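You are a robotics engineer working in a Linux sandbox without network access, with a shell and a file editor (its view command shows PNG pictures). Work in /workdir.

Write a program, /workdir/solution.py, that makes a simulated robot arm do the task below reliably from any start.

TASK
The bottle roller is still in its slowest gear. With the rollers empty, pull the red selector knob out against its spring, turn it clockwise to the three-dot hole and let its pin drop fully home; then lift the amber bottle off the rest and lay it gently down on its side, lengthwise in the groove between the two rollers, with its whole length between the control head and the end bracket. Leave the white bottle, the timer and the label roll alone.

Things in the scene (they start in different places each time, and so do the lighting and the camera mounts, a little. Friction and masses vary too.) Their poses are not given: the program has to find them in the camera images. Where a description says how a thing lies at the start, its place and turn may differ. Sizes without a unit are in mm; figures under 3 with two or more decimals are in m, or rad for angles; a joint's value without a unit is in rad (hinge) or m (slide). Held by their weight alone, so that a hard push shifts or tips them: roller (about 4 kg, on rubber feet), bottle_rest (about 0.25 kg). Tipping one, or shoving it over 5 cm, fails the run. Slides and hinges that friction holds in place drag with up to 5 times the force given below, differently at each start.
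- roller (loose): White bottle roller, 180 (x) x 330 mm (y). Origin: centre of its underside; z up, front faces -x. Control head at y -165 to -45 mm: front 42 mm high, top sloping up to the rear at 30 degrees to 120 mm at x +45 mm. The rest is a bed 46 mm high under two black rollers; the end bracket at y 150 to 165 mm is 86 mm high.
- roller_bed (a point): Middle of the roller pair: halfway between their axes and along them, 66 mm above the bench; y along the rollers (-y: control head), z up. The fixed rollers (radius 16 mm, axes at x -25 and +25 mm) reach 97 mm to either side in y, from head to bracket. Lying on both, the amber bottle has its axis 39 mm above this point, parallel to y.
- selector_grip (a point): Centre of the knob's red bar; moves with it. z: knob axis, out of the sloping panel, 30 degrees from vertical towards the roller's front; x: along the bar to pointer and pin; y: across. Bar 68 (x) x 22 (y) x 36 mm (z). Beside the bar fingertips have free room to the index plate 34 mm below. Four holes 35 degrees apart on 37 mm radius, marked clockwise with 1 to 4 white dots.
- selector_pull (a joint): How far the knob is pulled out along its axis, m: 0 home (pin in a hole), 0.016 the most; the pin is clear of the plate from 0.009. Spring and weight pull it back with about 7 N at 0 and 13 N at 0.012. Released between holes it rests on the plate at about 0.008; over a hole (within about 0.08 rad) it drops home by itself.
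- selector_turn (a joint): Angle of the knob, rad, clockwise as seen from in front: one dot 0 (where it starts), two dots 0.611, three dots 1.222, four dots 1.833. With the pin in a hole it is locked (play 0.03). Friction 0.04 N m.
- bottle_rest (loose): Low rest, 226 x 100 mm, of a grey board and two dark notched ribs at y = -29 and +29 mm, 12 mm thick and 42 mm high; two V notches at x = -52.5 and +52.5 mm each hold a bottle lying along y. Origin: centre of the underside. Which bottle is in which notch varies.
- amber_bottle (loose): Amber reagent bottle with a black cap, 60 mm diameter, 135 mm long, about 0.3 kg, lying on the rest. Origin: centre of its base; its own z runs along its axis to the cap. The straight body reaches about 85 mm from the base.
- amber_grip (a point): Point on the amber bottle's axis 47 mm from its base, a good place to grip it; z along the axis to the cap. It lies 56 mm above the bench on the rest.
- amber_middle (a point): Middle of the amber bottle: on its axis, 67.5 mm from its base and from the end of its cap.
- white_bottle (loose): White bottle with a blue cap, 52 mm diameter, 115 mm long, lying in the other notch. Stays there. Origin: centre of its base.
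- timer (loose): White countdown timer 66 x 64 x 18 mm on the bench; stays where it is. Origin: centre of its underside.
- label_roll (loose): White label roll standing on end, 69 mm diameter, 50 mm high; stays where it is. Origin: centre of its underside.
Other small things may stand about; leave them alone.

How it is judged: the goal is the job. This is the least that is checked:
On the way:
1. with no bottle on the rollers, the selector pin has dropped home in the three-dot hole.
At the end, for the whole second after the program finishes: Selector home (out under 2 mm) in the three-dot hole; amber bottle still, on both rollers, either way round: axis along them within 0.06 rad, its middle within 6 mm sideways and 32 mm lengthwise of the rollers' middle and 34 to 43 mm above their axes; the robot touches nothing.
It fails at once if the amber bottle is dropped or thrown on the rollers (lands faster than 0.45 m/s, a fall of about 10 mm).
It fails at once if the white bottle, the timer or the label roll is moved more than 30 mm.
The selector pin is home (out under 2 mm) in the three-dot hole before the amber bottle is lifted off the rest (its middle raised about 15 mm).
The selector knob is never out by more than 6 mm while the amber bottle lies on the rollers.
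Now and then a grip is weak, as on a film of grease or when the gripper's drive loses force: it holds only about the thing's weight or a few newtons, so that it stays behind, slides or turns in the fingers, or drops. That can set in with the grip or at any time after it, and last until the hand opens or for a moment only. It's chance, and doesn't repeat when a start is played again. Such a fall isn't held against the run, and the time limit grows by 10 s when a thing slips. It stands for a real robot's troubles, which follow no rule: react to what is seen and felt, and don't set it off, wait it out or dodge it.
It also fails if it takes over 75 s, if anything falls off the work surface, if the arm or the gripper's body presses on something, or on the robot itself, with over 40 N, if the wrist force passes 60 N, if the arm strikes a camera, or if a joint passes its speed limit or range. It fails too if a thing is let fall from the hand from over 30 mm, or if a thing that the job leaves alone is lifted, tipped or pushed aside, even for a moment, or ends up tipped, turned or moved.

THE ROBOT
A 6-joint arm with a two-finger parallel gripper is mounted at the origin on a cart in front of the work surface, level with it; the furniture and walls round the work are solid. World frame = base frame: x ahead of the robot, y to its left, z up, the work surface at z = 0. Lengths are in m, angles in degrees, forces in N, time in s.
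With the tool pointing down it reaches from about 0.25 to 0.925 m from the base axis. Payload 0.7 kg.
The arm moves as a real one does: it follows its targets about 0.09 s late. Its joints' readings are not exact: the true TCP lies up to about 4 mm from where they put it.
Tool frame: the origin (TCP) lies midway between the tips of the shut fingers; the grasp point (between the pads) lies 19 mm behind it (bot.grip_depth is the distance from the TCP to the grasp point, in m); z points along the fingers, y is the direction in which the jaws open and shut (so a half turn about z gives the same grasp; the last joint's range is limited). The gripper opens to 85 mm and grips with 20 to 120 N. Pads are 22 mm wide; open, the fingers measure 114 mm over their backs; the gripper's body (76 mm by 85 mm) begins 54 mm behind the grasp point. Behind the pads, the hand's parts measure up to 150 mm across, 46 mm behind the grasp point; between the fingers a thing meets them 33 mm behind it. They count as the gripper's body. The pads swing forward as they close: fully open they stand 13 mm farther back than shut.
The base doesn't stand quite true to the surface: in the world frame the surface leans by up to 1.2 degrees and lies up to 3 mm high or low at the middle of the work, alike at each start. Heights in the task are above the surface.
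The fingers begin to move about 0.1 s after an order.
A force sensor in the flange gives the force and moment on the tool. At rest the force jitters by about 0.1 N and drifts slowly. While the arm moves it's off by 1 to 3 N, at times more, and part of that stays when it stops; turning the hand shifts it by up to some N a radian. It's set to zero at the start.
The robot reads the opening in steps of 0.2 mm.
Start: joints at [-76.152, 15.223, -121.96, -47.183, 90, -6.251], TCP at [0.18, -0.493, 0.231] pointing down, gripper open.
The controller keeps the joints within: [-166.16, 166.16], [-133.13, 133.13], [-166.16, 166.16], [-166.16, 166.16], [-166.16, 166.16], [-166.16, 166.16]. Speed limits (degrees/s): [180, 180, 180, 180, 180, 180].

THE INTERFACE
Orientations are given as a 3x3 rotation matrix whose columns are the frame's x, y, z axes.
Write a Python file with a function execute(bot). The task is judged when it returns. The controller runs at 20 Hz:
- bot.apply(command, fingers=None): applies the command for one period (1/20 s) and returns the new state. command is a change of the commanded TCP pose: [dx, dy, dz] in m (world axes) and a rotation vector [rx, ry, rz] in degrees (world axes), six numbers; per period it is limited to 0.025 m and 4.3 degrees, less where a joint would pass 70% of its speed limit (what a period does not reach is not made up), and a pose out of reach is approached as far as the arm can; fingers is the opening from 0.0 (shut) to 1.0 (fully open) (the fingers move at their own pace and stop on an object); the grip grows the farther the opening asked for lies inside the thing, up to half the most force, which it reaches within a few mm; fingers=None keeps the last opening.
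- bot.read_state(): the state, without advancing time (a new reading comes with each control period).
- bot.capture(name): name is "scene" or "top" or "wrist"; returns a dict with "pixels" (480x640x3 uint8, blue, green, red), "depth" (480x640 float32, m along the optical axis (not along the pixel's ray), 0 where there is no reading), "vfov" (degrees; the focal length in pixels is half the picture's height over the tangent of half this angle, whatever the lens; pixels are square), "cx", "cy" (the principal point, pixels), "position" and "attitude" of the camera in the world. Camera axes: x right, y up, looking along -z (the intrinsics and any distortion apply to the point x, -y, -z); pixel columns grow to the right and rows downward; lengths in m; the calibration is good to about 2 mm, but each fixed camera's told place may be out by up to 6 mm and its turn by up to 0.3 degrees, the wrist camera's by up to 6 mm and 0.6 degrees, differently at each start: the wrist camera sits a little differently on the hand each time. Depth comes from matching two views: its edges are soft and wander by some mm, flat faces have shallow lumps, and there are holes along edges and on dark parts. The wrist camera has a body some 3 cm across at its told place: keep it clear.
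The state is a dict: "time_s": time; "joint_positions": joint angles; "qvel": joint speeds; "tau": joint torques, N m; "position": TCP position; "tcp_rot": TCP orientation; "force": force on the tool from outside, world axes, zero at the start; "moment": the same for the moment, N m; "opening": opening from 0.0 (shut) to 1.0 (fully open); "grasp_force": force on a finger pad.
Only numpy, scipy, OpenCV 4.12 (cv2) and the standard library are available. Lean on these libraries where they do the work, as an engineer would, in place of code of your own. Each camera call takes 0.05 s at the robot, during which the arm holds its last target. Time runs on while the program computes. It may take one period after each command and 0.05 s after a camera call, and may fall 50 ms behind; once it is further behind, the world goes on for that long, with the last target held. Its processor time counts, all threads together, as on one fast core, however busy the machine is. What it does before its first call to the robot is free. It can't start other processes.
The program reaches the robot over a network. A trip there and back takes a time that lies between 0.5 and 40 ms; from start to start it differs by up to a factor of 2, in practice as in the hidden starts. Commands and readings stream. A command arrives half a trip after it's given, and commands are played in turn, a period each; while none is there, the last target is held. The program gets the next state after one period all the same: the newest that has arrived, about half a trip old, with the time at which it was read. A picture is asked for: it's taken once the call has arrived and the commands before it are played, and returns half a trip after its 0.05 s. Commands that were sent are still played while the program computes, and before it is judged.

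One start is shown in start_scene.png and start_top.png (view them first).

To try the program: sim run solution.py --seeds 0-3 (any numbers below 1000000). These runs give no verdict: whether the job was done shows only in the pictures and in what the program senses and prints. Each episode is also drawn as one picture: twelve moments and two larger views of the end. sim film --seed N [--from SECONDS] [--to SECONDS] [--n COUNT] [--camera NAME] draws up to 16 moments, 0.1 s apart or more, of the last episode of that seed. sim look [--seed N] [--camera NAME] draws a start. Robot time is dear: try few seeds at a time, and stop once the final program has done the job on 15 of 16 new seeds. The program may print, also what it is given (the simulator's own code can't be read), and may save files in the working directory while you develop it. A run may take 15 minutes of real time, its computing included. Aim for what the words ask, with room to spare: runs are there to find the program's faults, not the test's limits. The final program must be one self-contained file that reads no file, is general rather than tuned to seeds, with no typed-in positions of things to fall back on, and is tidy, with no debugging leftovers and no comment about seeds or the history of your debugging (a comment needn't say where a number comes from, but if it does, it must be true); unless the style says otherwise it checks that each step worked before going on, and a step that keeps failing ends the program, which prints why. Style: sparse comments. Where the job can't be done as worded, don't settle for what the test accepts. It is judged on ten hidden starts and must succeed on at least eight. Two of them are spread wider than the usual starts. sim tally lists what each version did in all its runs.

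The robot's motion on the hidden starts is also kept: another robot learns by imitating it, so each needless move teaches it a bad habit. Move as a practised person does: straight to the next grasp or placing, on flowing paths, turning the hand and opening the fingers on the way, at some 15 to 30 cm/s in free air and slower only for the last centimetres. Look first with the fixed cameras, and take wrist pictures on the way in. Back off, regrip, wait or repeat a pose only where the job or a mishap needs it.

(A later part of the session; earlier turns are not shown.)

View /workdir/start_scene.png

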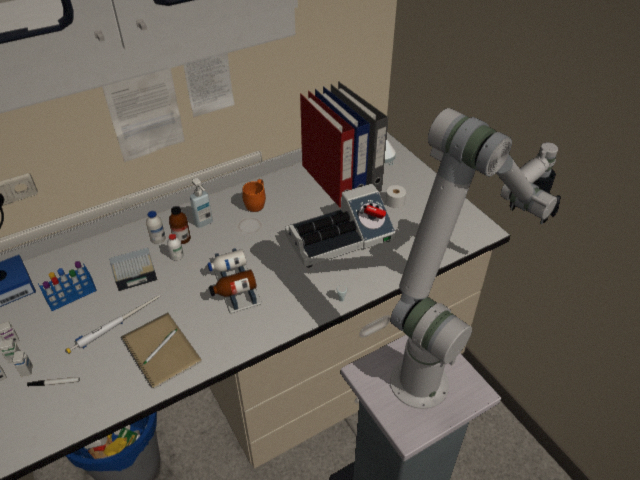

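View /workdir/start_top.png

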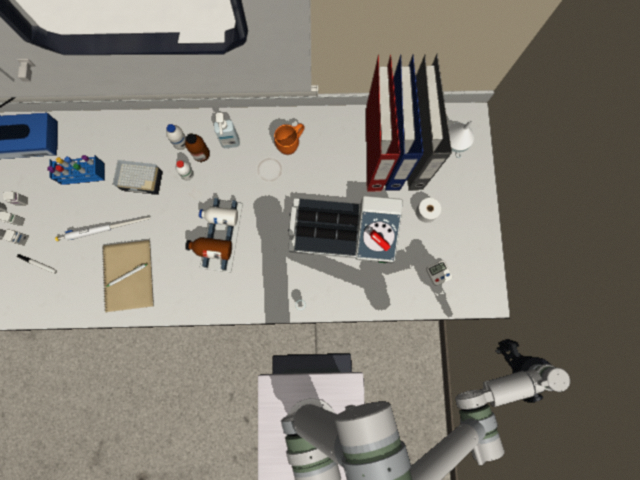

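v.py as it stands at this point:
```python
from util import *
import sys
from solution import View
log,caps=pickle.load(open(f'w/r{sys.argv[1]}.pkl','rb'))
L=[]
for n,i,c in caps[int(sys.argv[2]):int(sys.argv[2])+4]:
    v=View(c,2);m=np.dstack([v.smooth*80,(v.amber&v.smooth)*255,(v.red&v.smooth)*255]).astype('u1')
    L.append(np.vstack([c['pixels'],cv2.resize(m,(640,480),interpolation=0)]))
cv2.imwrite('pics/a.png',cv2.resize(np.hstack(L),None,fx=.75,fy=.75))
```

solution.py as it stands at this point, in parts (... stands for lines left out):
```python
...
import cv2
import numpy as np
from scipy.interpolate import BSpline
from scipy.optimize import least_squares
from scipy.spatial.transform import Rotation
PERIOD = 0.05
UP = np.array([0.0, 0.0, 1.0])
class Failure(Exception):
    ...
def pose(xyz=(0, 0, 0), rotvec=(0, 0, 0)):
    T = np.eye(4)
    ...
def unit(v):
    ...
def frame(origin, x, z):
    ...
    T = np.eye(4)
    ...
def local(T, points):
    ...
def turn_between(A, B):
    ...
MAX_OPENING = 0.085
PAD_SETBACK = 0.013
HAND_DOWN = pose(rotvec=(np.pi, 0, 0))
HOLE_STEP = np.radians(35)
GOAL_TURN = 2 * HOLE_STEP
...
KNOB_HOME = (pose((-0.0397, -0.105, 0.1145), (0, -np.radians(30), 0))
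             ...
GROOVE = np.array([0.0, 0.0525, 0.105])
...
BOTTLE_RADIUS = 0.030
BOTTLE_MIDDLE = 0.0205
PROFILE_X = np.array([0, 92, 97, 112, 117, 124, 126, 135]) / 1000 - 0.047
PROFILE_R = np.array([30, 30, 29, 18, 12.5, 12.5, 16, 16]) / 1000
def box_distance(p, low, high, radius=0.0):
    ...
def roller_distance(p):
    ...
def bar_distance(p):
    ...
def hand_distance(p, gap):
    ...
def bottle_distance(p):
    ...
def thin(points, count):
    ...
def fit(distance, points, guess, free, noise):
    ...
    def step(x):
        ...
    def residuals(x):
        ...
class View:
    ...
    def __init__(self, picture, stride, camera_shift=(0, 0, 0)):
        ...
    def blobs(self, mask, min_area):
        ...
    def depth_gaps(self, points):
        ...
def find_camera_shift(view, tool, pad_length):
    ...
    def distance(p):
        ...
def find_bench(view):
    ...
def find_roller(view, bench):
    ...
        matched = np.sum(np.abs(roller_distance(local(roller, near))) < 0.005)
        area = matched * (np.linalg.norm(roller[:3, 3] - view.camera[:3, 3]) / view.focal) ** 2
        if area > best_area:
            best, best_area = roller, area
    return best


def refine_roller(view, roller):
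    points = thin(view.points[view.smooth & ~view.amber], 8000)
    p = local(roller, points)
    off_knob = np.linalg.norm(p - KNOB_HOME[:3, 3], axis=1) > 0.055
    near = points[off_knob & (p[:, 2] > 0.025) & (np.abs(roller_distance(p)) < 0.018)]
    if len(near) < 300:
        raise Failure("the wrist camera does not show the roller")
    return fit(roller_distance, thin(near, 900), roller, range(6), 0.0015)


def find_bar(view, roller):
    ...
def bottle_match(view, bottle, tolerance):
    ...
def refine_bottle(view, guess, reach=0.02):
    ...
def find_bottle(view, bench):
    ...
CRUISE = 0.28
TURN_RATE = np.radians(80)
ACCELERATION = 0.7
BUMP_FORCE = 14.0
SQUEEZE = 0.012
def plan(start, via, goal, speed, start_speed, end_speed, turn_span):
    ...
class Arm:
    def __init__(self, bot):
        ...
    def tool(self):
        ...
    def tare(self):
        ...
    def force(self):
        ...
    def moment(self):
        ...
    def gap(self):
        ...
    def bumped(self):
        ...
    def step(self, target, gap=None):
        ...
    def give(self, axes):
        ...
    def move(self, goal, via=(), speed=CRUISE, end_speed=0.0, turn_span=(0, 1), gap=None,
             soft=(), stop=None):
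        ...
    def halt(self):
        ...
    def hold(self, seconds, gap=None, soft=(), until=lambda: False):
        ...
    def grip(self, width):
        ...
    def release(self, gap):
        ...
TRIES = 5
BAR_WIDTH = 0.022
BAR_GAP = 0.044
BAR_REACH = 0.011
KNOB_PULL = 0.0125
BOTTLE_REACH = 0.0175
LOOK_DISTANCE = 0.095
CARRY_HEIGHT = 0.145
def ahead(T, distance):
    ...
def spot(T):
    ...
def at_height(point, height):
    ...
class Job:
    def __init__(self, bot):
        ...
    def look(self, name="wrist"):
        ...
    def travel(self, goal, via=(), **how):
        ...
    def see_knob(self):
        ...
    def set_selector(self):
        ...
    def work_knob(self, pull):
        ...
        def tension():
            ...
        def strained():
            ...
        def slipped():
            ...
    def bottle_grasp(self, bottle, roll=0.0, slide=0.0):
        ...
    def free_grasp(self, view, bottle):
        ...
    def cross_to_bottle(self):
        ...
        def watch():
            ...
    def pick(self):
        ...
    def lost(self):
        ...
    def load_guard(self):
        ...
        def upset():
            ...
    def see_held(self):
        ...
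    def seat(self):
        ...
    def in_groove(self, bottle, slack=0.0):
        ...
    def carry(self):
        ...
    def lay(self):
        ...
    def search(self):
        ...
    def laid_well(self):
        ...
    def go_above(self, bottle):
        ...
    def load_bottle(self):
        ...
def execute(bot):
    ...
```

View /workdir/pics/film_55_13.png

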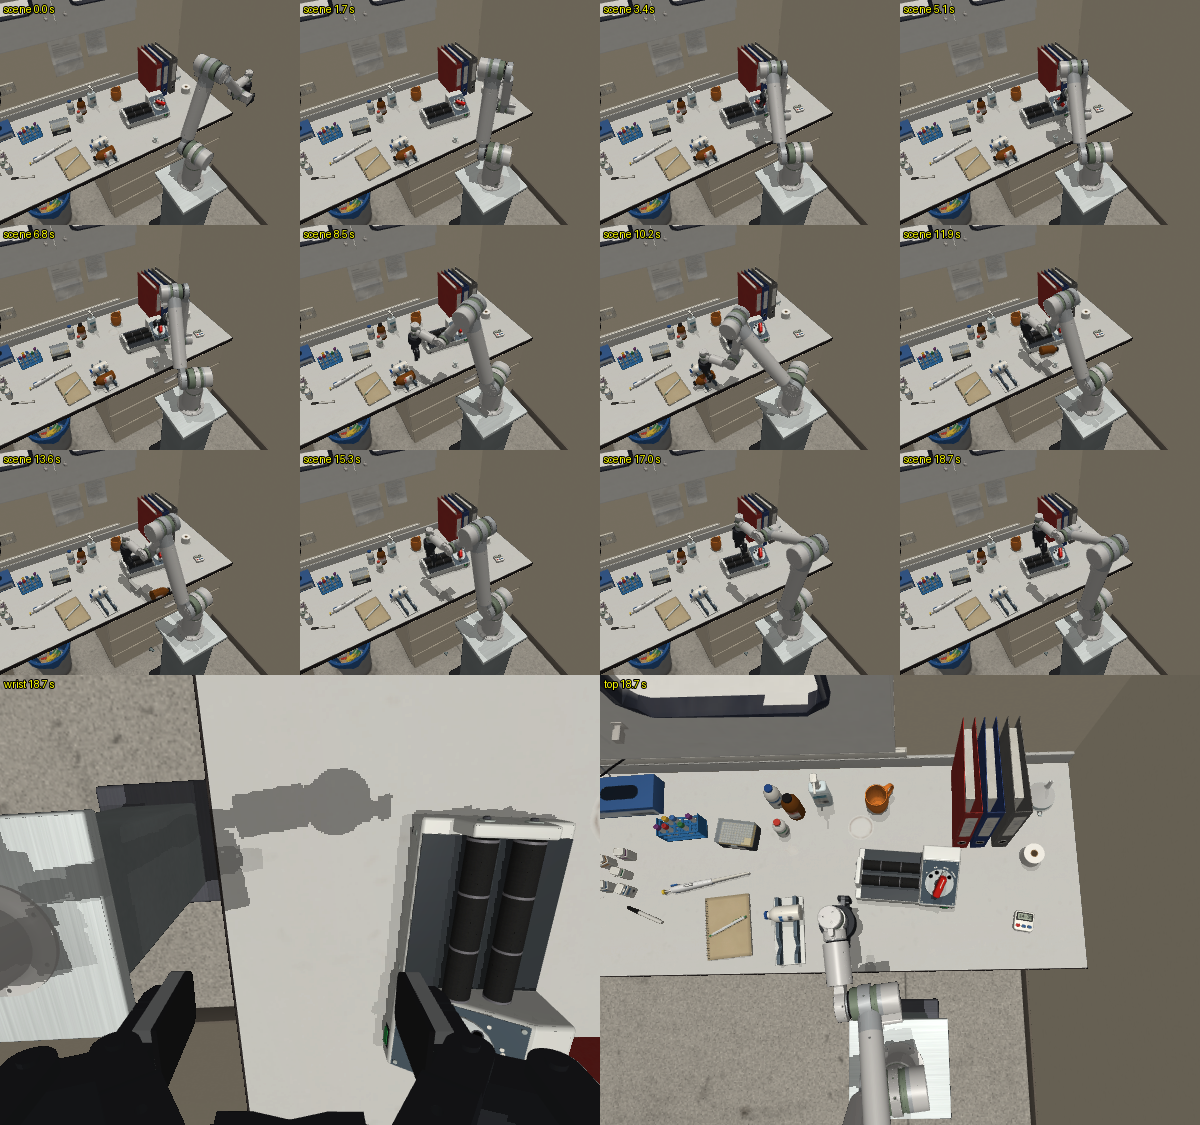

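```bash
cd /workdir; python3 - <<'E'
s=open('solution.py').read()
a='''    if len(near) < 300:
        raise Failure("the wrist camera does not show the roller")
'''
assert a in s
s=s.replace(a,'''    if len(near) < 300:
        return roller
''').replace('''def refine_roller(view, roller):
''','''def refine_roller(view, roller):
    """The roller's pose from a wrist picture; unchanged if too little of it shows."""
''')
open('solution.py','w').write(s)
E
cat > t4.py <<'E'
from solution import *
import glob,pickle
for f in sorted(glob.glob('w/r*')):
    log,caps=pickle.load(open(f,'rb'));T=[c for n,_,c in caps if n=='top']
    if caps[-1][0]!='top': continue
    v=View(T[0],1);B=find_bottle(v,find_bench(v));o=[]
    for c in(T[0],T[-1]):
        p=c['pixels'].astype(float);w=np.clip(p[...,0]-p[...,2]-45,0,None)*(np.linalg.norm(v.points-spot(B),axis=2)<.16)
        y,x=np.indices(w.shape);o.append(np.array([(w*x).sum(),(w*y).sum()])/w.sum())
    print(f,'white cap shift mm',np.round((o[1]-o[0])*3,1),'min q3',round(min(l[3]['joint_positions'][2] for l in log)),'max|q6|',round(max(abs(l[3]['joint_positions'][5]) for l in log)))
E
python3 t4.py; sed -n '255,720p' solution.py
```

```text
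w/r27181559.pkl white cap shift mm [0.5 0.2] min q3 -144 max|q6| 109
w/r27308080.pkl white cap shift mm [-0.9 -1. ] min q3 -148 max|q6| 102
w/r27421689.pkl white cap shift mm [0.8 1.3] min q3 -148 max|q6| 92
w/r27510745.pkl white cap shift mm [-1.  -2.4] min q3 -153 max|q6| 90
w/r28199767.pkl white cap shift mm [0.6 0.5] min q3 -145 max|q6| 100
w/r28388173.pkl white cap shift mm [ 0.7 -0. ] min q3 -149 max|q6| 94
w/r29795635.pkl white cap shift mm [-2.1 -0.9] min q3 -149 max|q6| 80
w/r29889915.pkl white cap shift mm [0.2 1.5] min q3 -150 max|q6| 86
w/r29912717.pkl white cap shift mm [1.7 1.4] min q3 -145 max|q6| 107
    points = thin(points[np.abs(points - bottle[:3, 3]).max(axis=1) < 0.1], 4000)
    points = points[np.abs(bottle_distance(local(bottle, points))) < 3 * noise]
    bottle = fit(bottle_distance, thin(points, 500), bottle, (0, 1, 2, 4, 5), noise)
    match = bottle_match(view, bottle, 3 * noise)
    return (frame(bottle[:3, 3], bottle[:3, 0], UP) if match > 0.72 else None), match


def find_bottle(view, bench):
    """The lying amber bottle, wherever it is in the picture; None if it is not seen."""
    height = local(bench, view.points)[..., 2]
    reachable = np.hypot(view.points[..., 0], view.points[..., 1]) < 0.9
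    best, best_match = None, 0.0
    for blob in view.blobs(view.amber & reachable & (height > 0.025) & (height < 0.2), 1.2e-3):
        centre = blob.mean(axis=0)
        centre += 0.02 * unit(centre - view.camera[:3, 3])
        spread, axes = np.linalg.eigh(np.cov(blob.T))
        starts = [(sign * axes[:, 2], 0.012) for sign in (1, -1)]
        if spread[2] < 2.5 * spread[1]:  # the label may leave only the shoulder amber
            starts += [(sign * axes[:, i], 0.04) for i in (1, 2) for sign in (1, -1)]
        for axis, back in starts:
            bottle, match = refine_bottle(view, frame(centre - back * axis, axis, UP), 0.03)
            if bottle is not None and abs(bottle[2, 0]) < 0.75 and match > best_match:
                best, best_match = bottle, match
    return best


# ---------------------------------------------------------------- moving

CRUISE = 0.28
TURN_RATE = np.radians(80)
ACCELERATION = 0.7
BUMP_FORCE = 14.0
SQUEEZE = 0.012


def plan(start, via, goal, speed, start_speed, end_speed, turn_span):
    """Poses a period apart along a spline shaped by the via points, turning within turn_span of it."""
    control = np.array([start[:3, 3], *via, goal[:3, 3]])
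    degree = min(2, len(control) - 1)
    knots = np.r_[[0] * degree, np.linspace(0, 1, len(control) - degree + 1), [1] * degree]
    dense = BSpline(knots, control, degree)(np.linspace(0, 1, 600))
    along = np.r_[0, np.cumsum(np.linalg.norm(np.diff(dense, axis=0), axis=1) + 1e-9)]
    u = np.linspace(0, 1, 151)
    path = np.column_stack([np.interp(u * along[-1], along, c) for c in dense.T])

    turn = turn_between(start, goal)
    turned = np.cumsum(np.clip(np.minimum(u - turn_span[0], turn_span[1] - u) / 0.15, 0, 1))
    turned = (turned - turned[0]) / (turned[-1] - turned[0])

    # A turn counts as the distance that takes as long at cruising speed.
    steps = np.maximum(along[-1] / 150, np.diff(turned) * np.linalg.norm(turn) * CRUISE / TURN_RATE)
    bend = np.linalg.norm(np.diff(path, 2, axis=0), axis=1) / steps[1:] ** 2
    v = np.r_[start_speed, np.minimum(speed, np.sqrt(1.5 * ACCELERATION / (bend + 1e-6))), end_speed]
    for i in range(150):
        v[i + 1] = min(v[i + 1], np.sqrt(v[i] ** 2 + 2 * ACCELERATION * steps[i]))
    for i in reversed(range(150)):
        v[i] = min(v[i], np.sqrt(v[i + 1] ** 2 + 2 * ACCELERATION * steps[i]))
    times = np.r_[0, np.cumsum(2 * steps / (v[1:] + v[:-1]))]
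    at = np.interp(np.linspace(0, times[-1], max(1, int(np.ceil(times[-1] / PERIOD))) + 1)[1:], times, u)

    poses = np.tile(np.eye(4), (len(at), 1, 1))
    poses[:, :3, :3] = Rotation.from_rotvec(np.outer(np.interp(at, u, turned), turn)).as_matrix() @ start[:3, :3]
    poses[:, :3, 3] = np.column_stack([np.interp(at, u, c) for c in path.T])
    return poses


class Arm:
    def __init__(self, bot):
        self.bot = bot
        self.state = bot.read_state()
        self.target = self.tool()
        self.velocity = np.zeros(3)
        self.forces = [self.state["force"]]
        self.tare()

    def tool(self):
        T = np.eye(4)
        T[:3] = np.column_stack([self.state["tcp_rot"], self.state["position"]])
        return T

    def tare(self):
        self.zero_force = np.mean(self.forces[-3:], axis=0)
        self.zero_moment = self.state["moment"]

    def force(self):
        return np.mean(self.forces[-2:], axis=0) - self.zero_force

    def moment(self):
        return self.state["moment"] - self.zero_moment

    def gap(self):
        return self.state["opening"] * MAX_OPENING

    def bumped(self):
        """A sudden force; the zero follows the sensor's drift as the hand turns."""
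        self.zero_force = self.zero_force + 0.1 * self.force()
        return np.linalg.norm(self.force()) > BUMP_FORCE

    def step(self, target, gap=None):
        shift = target[:3, 3] - self.target[:3, 3]
        command = np.r_[shift, np.degrees(turn_between(self.target, target))]
        self.state = self.bot.apply(command, None if gap is None else gap / MAX_OPENING)
        self.forces.append(self.state["force"])
        self.target, self.velocity = target, shift / PERIOD

    def give(self, axes):
        """One period's shift with the force along these axes."""
        force = sum((axis * (axis @ self.force()) for axis in axes), np.zeros(3))
        size = np.linalg.norm(force)
        return force / (size + 1e-9) * np.clip(size - 2.5, 0, 30) * 4e-4 * PERIOD

    def move(self, goal, via=(), speed=CRUISE, end_speed=0.0, turn_span=(0, 1), gap=None,
             soft=(), stop=None):
        """Go on from the present motion to the goal. Halts and returns False once stop() is true."""
        start_speed = np.linalg.norm(self.velocity)
        if len(via) and start_speed > 0.04:
            via = [self.target[:3, 3] + 0.12 * self.velocity, *via]
        offset = np.zeros(3)
        for target in plan(self.target, via, goal, speed, start_speed, end_speed, turn_span):
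            offset += self.give(soft)
            self.step(pose(offset) @ target, gap)
            if (stop or self.bumped)():
                self.halt()
                return False
        if not end_speed:
            self.velocity = np.zeros(3)
        return True

    def halt(self):
        """Take back the lead that the target has on the arm."""
        here = self.tool()
        turn = turn_between(self.target, here)
        back = pose(rotvec=turn / 2) @ self.target
        back[:3, 3] = (here[:3, 3] + self.target[:3, 3]) / 2
        self.step(back)
        self.velocity = np.zeros(3)

    def hold(self, seconds, gap=None, soft=(), until=lambda: False):
        for _ in range(round(seconds / PERIOD)):
            self.step(pose(self.give(soft)) @ self.target, gap)
            if until():
                return True
        return False

    def grip(self, width):
        """Close on a thing this wide; False unless it is firmly between the pads."""
        self.hold(0.15, width - SQUEEZE)
        self.tare()
        self.hold(0.8, soft=[self.target[:3, 1]],
                  until=lambda: self.state["grasp_force"] > 35 and self.gap() < width + 0.003)
        return abs(self.gap() - width) < 0.006 and self.state["grasp_force"] > 20

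    def release(self, gap):
        if not self.hold(1.5, gap, until=lambda: self.gap() > gap - 0.008):
            raise Failure("the fingers do not open")
        self.tare()


# ---------------------------------------------------------------- the job

TRIES = 5
BAR_WIDTH = 0.022
BAR_GAP = 0.044
BAR_REACH = 0.011
KNOB_PULL = 0.0125
BOTTLE_REACH = 0.0175
LOOK_DISTANCE = 0.095
CARRY_HEIGHT = 0.145


def ahead(T, distance):
    """The pose this far along the tool's own z axis."""
    return T @ pose(distance * UP)


def spot(T):
    return T[:3, 3]


def at_height(point, height):
    return np.array([point[0], point[1], height])


class Job:
    def __init__(self, bot):
        self.bot = bot
        self.arm = arm = Arm(bot)
        view = View(bot.capture("wrist"), 2)
        self.camera_shift = find_camera_shift(view, arm.tool(), 2 * bot.grip_depth)
        self.camera_to_tool = np.linalg.inv(view.camera @ pose(self.camera_shift)) @ arm.tool()
        self.roller = self.bottle = self.held = None
        for name in ("top", "scene"):
            view = self.look(name)
            self.bench = find_bench(view)
            if self.roller is None:
                self.roller = find_roller(view, self.bench)
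            if self.bottle is None:
                self.bottle = find_bottle(view, self.bench)
            if self.roller is not None and self.bottle is not None:
                return
        raise Failure("the fixed cameras do not show the roller and the amber bottle")

    def look(self, name="wrist"):
        picture = self.bot.capture(name)
        return View(picture, 2, self.camera_shift) if name == "wrist" else View(picture, 1)

    def travel(self, goal, via=(), **how):
        if not self.arm.move(goal, via, **how):
            raise Failure("the hand bumped into something on its way")

    # -------- selector

    def see_knob(self):
        view = self.look()
        self.roller = refine_roller(view, self.roller)
        return find_bar(view, self.roller)

    def set_selector(self):
        arm = self.arm
        grasp = ahead(self.roller @ KNOB_HOME @ HAND_DOWN, BAR_REACH)
        self.travel(ahead(grasp, -0.085), [spot(ahead(grasp, -0.15))], end_speed=0.14,
                    turn_span=(-1, 1), gap=BAR_GAP)
        bar, turn, pull = self.see_knob()
        for attempt in range(TRIES):
            grasp = ahead(bar @ HAND_DOWN, BAR_REACH)
            via = [] if attempt else [spot(ahead(grasp, -0.05)), spot(ahead(grasp, -0.025))]
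            self.travel(grasp, via, speed=0.14, turn_span=(0, 0.7))
            if arm.grip(BAR_WIDTH):
                self.work_knob(pull)
            arm.release(BAR_GAP)
            bar, turn, pull = self.see_knob()
            print(f"selector turned {turn:.2f} rad, out {1000 * pull:.1f} mm")
            if abs(turn - GOAL_TURN) < 0.15 and pull < 0.002:
                return
        raise Failure("the selector pin will not go home in the three-dot hole")

    def work_knob(self, pull):
        """Pull, turn and ease the pin in; breaks off if the spring's pull is lost or the pin catches."""
        arm = self.arm
        home = self.roller @ KNOB_HOME
        axis, across = home[:3, 2], home[:3, :2].T
        out = spot(arm.tool()) + (KNOB_PULL - pull) * axis
        tensions = []

        def tension():
            return -arm.force() @ axis

        def strained():
            return np.linalg.norm(arm.force()) > 32 or abs(arm.moment() @ axis) > 0.7

        def slipped():
            tensions.append(tension())
            return tensions[-1] < np.median(tensions[-10:]) - 5

        # The arm yields to the spring, so aim beyond the mark and finish on the measured place.
        beyond = (out - spot(arm.target)) @ axis + 0.002
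        if not arm.move(ahead(arm.target, -beyond), speed=0.04, soft=across, stop=strained):
            return
        arm.hold(0.1, soft=across)
        for _ in range(6):
            if tension() < 7 or (out - spot(arm.tool())) @ axis < 0.0012:
                break
            arm.step(ahead(arm.target, -0.0005))
        if tension() < 7:
            return
        turned = home @ pose(rotvec=-GOAL_TURN * UP) @ HAND_DOWN
        turned[:3, 3] = spot(arm.target)
        if arm.move(turned, speed=0.22, turn_span=(-1, 2), soft=across, stop=lambda: slipped() or strained()):
            arm.move(ahead(arm.target, 0.01), speed=0.03, soft=across, stop=strained)

    # -------- bottle

    def bottle_grasp(self, bottle, roll=0.0, slide=0.0):
        """Grasp from above, the way round that keeps the last joint well inside its range."""
        bearing = np.arctan2(bottle[1, 3], bottle[0, 3]) + np.radians(60)
        sign = 1 if bottle[:2, 0] @ (np.cos(bearing), np.sin(bearing)) > 0 else -1
        centred = frame(spot(bottle) + slide * bottle[:3, 0], sign * bottle[:3, 0], -self.roller[:3, 2])
        return ahead(centred @ pose(rotvec=(roll, 0, 0)), BOTTLE_REACH)

    def free_grasp(self, view, bottle):
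        """The plainest grasp and finger gap that keep the hand off the bottle's neighbours."""
        points = view.points[view.smooth]
        points = thin(points[np.abs(points - spot(bottle)).max(axis=1) < 0.12], 4000)
        on_hand = hand_distance(local(view.camera @ self.camera_to_tool, points), MAX_OPENING) < 0.012
        points = points[~on_hand & (bottle_distance(local(bottle, points)) > 0.006)]
        best = None
        for roll in np.radians([0, 15, -15, 30, -30, 45, -45]):
            for slide in (0, 0.015, -0.015, 0.028):
                grasp = self.bottle_grasp(bottle, roll, slide)
                p = local(grasp, points)
                for gap in (MAX_OPENING, 0.07):
                    hits = np.sum(hand_distance(p, gap) < 0.002)
                    if hits < 3:
                        return grasp, gap
                    if best is None or hits < best[0]:
                        best = hits, grasp, gap
        return best[1:]

    def cross_to_bottle(self):
        """From the knob to just above the bottle, seeing the roller afresh from overhead."""
        arm = self.arm
        above = ahead(self.bottle_grasp(self.bottle), -LOOK_DISTANCE)
        seen = []

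        def watch():
            if not seen and local(self.roller, spot(arm.target))[1] > 0.02:
                seen.append(refine_roller(self.look(), self.roller))
            return arm.bumped()

        self.travel(above, [spot(ahead(arm.target, -0.09)), spot(ahead(above, -0.06))], end_speed=0.14,
                    turn_span=(0.07, 1), gap=MAX_OPENING, stop=watch)
        if seen:
            self.roller = seen[0]

    def pick(self):
        """Come down on the bottle that lies below the hand and grip it."""
        arm = self.arm
        view = self.look()
        bottle = find_bottle(view, self.bench)
        if bottle is None:
            return False
        grasp, gap = self.free_grasp(view, bottle)
        self.held = np.linalg.inv(grasp) @ bottle
        via = [spot(ahead(grasp, -0.07)), spot(ahead(grasp, -0.035))]
        if not arm.move(grasp, via, speed=0.14, turn_span=(0, 0.6), gap=gap):
            return False
        for _ in range(2):
            if arm.grip(2 * BOTTLE_RADIUS):
                return True
            arm.release(gap)
        return False

    def lost(self):
        return self.arm.gap() < 2 * BOTTLE_RADIUS - SQUEEZE + 0.003

    def load_guard(self):
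        """A stop for a move with the bottle, which may start pressed against its support."""
        arm = self.arm
        start = spot(arm.target)

        def upset():
            if np.linalg.norm(spot(arm.target) - start) < 0.02:
                return self.lost() or np.linalg.norm(arm.force()) > 38
            return self.lost() or arm.bumped()

        return upset

    def see_held(self):
        """Update how the bottle sits in the fingers; returns its pose."""
        view = self.look()
        tool = view.camera @ self.camera_to_tool
        bottle, _ = refine_bottle(view, tool @ self.held, 0.04)
        if bottle is not None:
            self.held = np.linalg.inv(tool) @ bottle
        return tool @ self.held

    def seat(self):
        """The tool's pose that puts the bottle, as it is held, in the groove."""
        wanted = self.roller @ frame(GROOVE, (0, np.sign(self.held[0, 0]), 0), UP) @ pose((-BOTTLE_MIDDLE, 0, 0))
        return wanted @ np.linalg.inv(frame(spot(self.held), self.held[:3, 0], -UP))

    def in_groove(self, bottle, slack=0.0):
        placed = np.linalg.inv(self.roller) @ bottle @ pose((BOTTLE_MIDDLE, 0, 0))
        side, along, up = spot(placed) - GROOVE
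        return (abs(side) < 0.006 + slack and abs(along) < 0.025 and -0.008 - slack < up < 0.003 + slack
                and np.hypot(placed[0, 0], placed[2, 0]) < 0.05)

    def carry(self):
        """Lift the bottle and bring it nearly over the groove; False if it is lost."""
        arm = self.arm
        for extra in (0, 0.03, 0.06):
            over = self.seat()
            height = max(spot(self.roller)[2] + CARRY_HEIGHT + extra, spot(arm.target)[2] + 0.04)
            top, end = at_height(spot(arm.target), height), at_height(spot(over), height)
            way = end - top
            over[:3, 3] = end - min(0.07, 0.4 * np.linalg.norm(way)) * unit(way)
            via = [top, top + min(0.12, 0.4 * np.linalg.norm(way)) * unit(way)]
            if arm.move(over, via, end_speed=min(0.17, np.linalg.norm(way)), turn_span=(0.2, 1),
                        stop=self.load_guard()):
                return True
            if self.lost():
                return False
        raise Failure("the bottle keeps catching on something")

    def lay(self):
        """Lower the bottle until the rollers bear it, or until it is lost."""
        arm = self.arm
        self.see_held()
        for _ in range(TRIES):
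            seat = self.seat()
            hover = pose(0.003 * UP) @ seat
            corner = at_height(spot(seat), max(spot(arm.target)[2], spot(hover)[2] + 0.005))
            if arm.move(hover, [corner], speed=0.17, end_speed=0.012, turn_span=(0, 0.7), stop=self.load_guard()):
                arm.tare()
                arm.move(pose(-0.008 * UP) @ seat, speed=0.012, soft=[self.roller[:3, 0]],
                         stop=lambda: arm.force()[2] > 5 or self.lost())
            if self.lost() or self.in_groove(self.see_held()):
                return
        raise Failure("the bottle will not settle in the groove")

    def search(self):
        """Where the bottle has come to rest, rising for a wider view if no camera shows it."""
        arm = self.arm
        for height in (0.25, 0.35, None):
            for name in ("wrist", "top", "scene"):
                last = None
                for _ in range(20):
                    bottle = find_bottle(self.look(name), self.bench)
                    if bottle is None:
                        break
                    if last is not None and np.linalg.norm(spot(bottle) - spot(last)) < 0.004:
                        return bottle
                    last = bottle
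                    arm.hold(0.4)
            if height:
                x, y, _ = spot(arm.target)
                self.travel(pose((0.88 * x, 0.88 * y, height) - spot(arm.target)) @ arm.target)
        raise Failure("the amber bottle is nowhere to be seen lying")

    def laid_well(self):
        """Check the bottle against the rollers as one picture shows both."""
        view = self.look()
        bottle = find_bottle(view, self.bench)
        if bottle is None or not self.in_groove(bottle, slack=0.01):
            return False
        self.roller = refine_roller(view, self.roller)
        return self.in_groove(bottle)

    def go_above(self, bottle):
        here = spot(self.arm.target)
        above = ahead(self.bottle_grasp(bottle), -LOOK_DISTANCE)
        height = max(here[2], spot(above)[2], spot(self.roller)[2] + 0.17)
        far = np.linalg.norm((spot(above) - here)[:2]) > 0.05
        via = [at_height(here, height), at_height(spot(above), height)] if far else []
        self.travel(above, via, gap=MAX_OPENING)

    def load_bottle(self):
        arm = self.arm
        self.cross_to_bottle()
        for _ in range(TRIES):
            if self.pick() and self.carry():
                self.lay()
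            rise = max(spot(self.roller)[2] + 0.135 - spot(arm.target)[2], 0.005) if self.lost() else 0.075
            arm.release(max(arm.gap(), 0.074))
            arm.move(ahead(arm.target, -rise), stop=lambda: False)
            if self.laid_well():
                break
            bottle = self.search()
            if self.in_groove(bottle):
                break
            print("the amber bottle is not in the groove; picking it up again")
            self.go_above(bottle)
        else:
            raise Failure("the amber bottle could not be laid in the groove")
        print("the amber bottle lies in the groove")


def execute(bot):
    try:
        job = Job(bot)
        job.set_selector()
        job.load_bottle()
    except Failure as failure:
        print("stopped:", failure)
```

```bash
cd /workdir; sim run solution.py --seeds 100-115 > final.txt; grep -v drawn final.txt | sed 's/peaks.*limit)://' | grep -v printed: ; python3 - <<'E'
import re,cv2,numpy as np
fs=re.findall(r'picture: (\S+)',open('final.txt').read());print(len(fs))
L=[cv2.resize(np.hstack([im[675:,100:500],im[780:1005,760:1060].repeat(2,0).repeat(2,1)]),None,fx=.48,fy=.48,interpolation=cv2.INTER_AREA) for im in map(cv2.imread,fs)]
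L+=[L[0]*0]*(-len(L)%4)
cv2.imwrite('pics/a.png',np.vstack([np.hstack(L[i:i+4]) for i in range(0,len(L),4)]))
E
```

View /workdir/pics/a.png

```text
seed 100: ran (14.97 s, 0.23 s of it while the program computed)
   {'wrist_N': 17.1, 'joint_speed': 0.34}
    selector turned 1.19 rad, out -0.2 mm
    the amber bottle lies in the groove
seed 101: ran (15.9 s, 0.27 s of it while the program computed)
   {'wrist_N': 15.22, 'joint_speed': 0.34}
    selector turned 1.20 rad, out -0.4 mm
    the amber bottle lies in the groove
seed 102: ran (15.37 s, 0.28 s of it while the program computed)
   {'wrist_N': 16.84, 'joint_speed': 0.33}
    selector turned 1.21 rad, out -0.4 mm
    the amber bottle lies in the groove
seed 103: ran (15.25 s, 0.28 s of it while the program computed)
   {'wrist_N': 19.2, 'joint_speed': 0.34}
    selector turned 1.20 rad, out -0.5 mm
    the amber bottle lies in the groove
seed 104: ran (15.78 s, 0.29 s of it while the program computed)
   {'wrist_N': 15.39, 'joint_speed': 0.33}
    selector turned 1.20 rad, out -0.2 mm
    the amber bottle lies in the groove
seed 105: ran (14.83 s, 0.26 s of it while the program computed)
   {'wrist_N': 15.28, 'joint_speed': 0.34}
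    selector turned 1.20 rad, out -0.5 mm
    the amber bottle lies in the groove
seed 106: ran (15.66 s, 0.23 s of it while the program computed)
   {'wrist_N': 15.17, 'joint_speed': 0.34}
    selector turned 1.20 rad, out -0.3 mm
    the amber bottle lies in the groove
seed 107: ran (15.41 s, 0.28 s of it while the program computed)
   {'wrist_N': 15.83, 'joint_speed': 0.34}
    selector turned 1.21 rad, out -0.4 mm
    the amber bottle lies in the groove
seed 108: ran (15.02 s, 0.27 s of it while the program computed)
   {'wrist_N': 15.48, 'joint_speed': 0.33}
    selector turned 1.22 rad, out -0.3 mm
    the amber bottle lies in the groove
seed 109: ran (14.58 s, 0.3 s of it while the program computed)
   {'wrist_N': 14.27, 'joint_speed': 0.33}
    selector turned 1.22 rad, out -0.6 mm
    the amber bottle lies in the groove
seed 110: ran (15.09 s, 0.38 s of it while the program computed)
   {'wrist_N': 15.43, 'joint_speed': 0.33}
    selector turned 1.22 rad, out -0.4 mm
    the amber bottle lies in the groove
seed 111: ran (15.02 s, 0.23 s of it while the program computed)
   {'wrist_N': 18.18, 'joint_speed': 0.33}
    selector turned 1.22 rad, out -0.2 mm
    the amber bottle lies in the groove
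seed 112: ran (15.05 s, 0.24 s of it while the program computed)
   {'wrist_N': 14.59, 'joint_speed': 0.33}
    selector turned 1.23 rad, out -0.6 mm
    the amber bottle lies in the groove
seed 113: ran (15.21 s, 0.21 s of it while the program computed)
   {'wrist_N': 17.5, 'joint_speed': 0.33}
    selector turned 1.20 rad, out -0.4 mm
    the amber bottle lies in the groove
seed 114: ran (15.28 s, 0.29 s of it while the program computed)
   {'wrist_N': 15.2, 'joint_speed': 0.34}
    selector turned 1.23 rad, out -0.7 mm
    the amber bottle lies in the groove
seed 115: ran (14.7 s, 0.25 s of it while the program computed)
   {'wrist_N': 14.3, 'joint_speed': 0.34}
    selector turned 1.21 rad, out -0.4 mm
    the amber bottle lies in the groove
16 run
16
```

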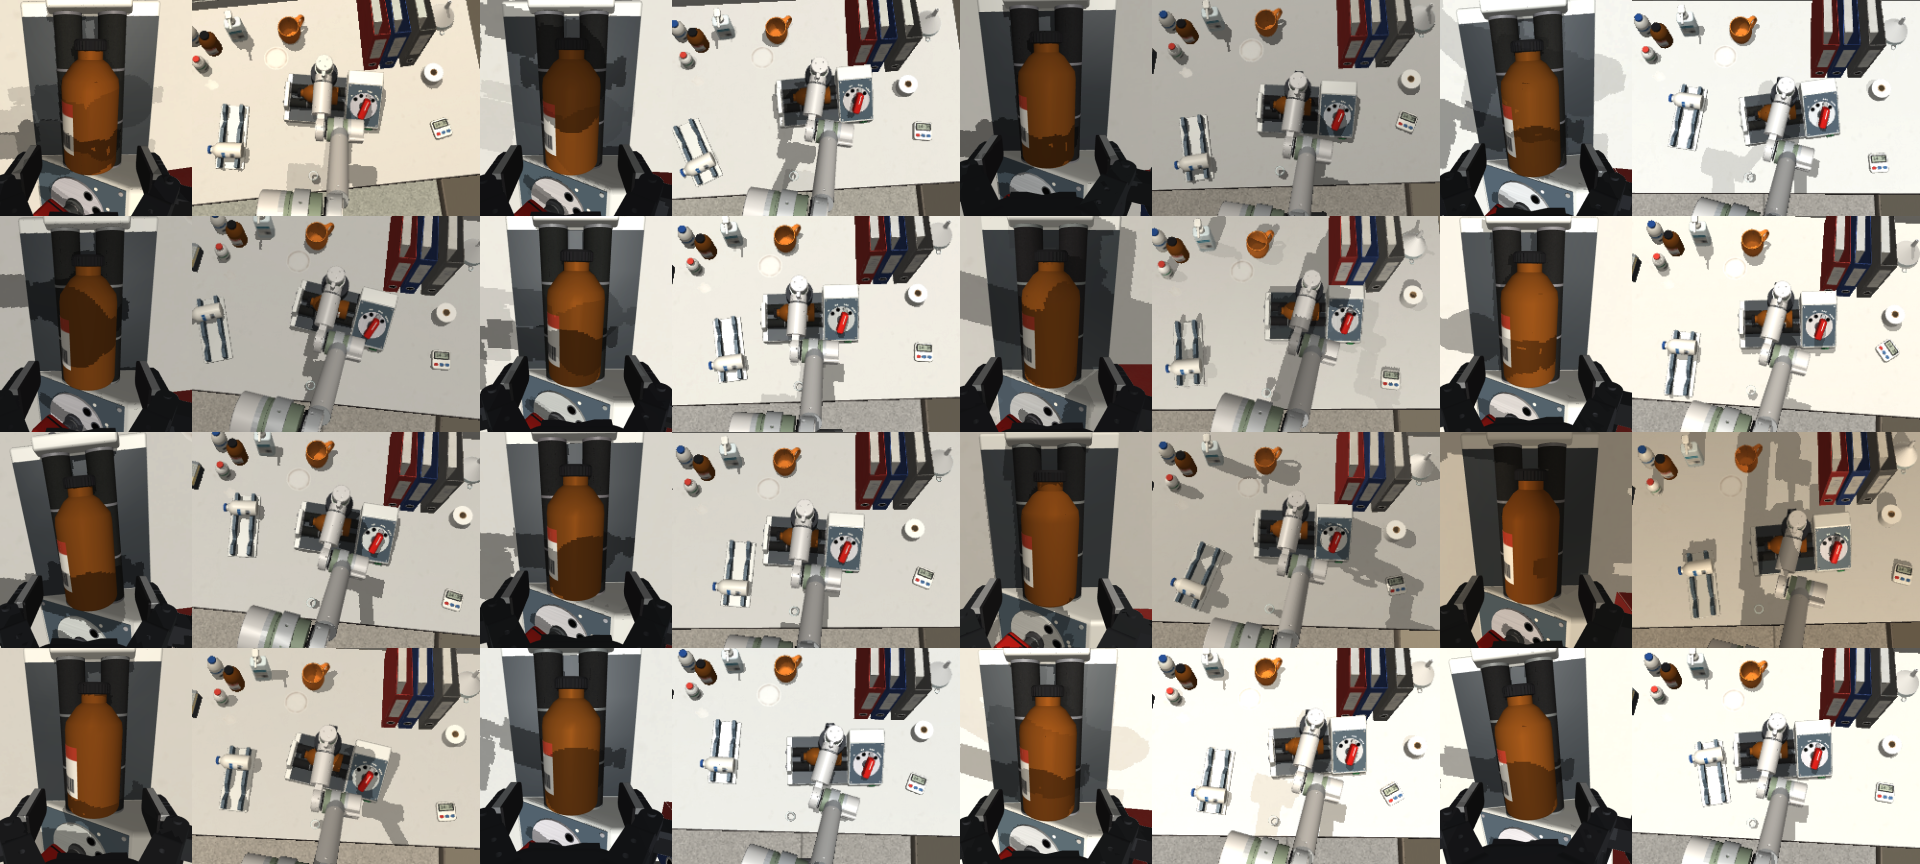

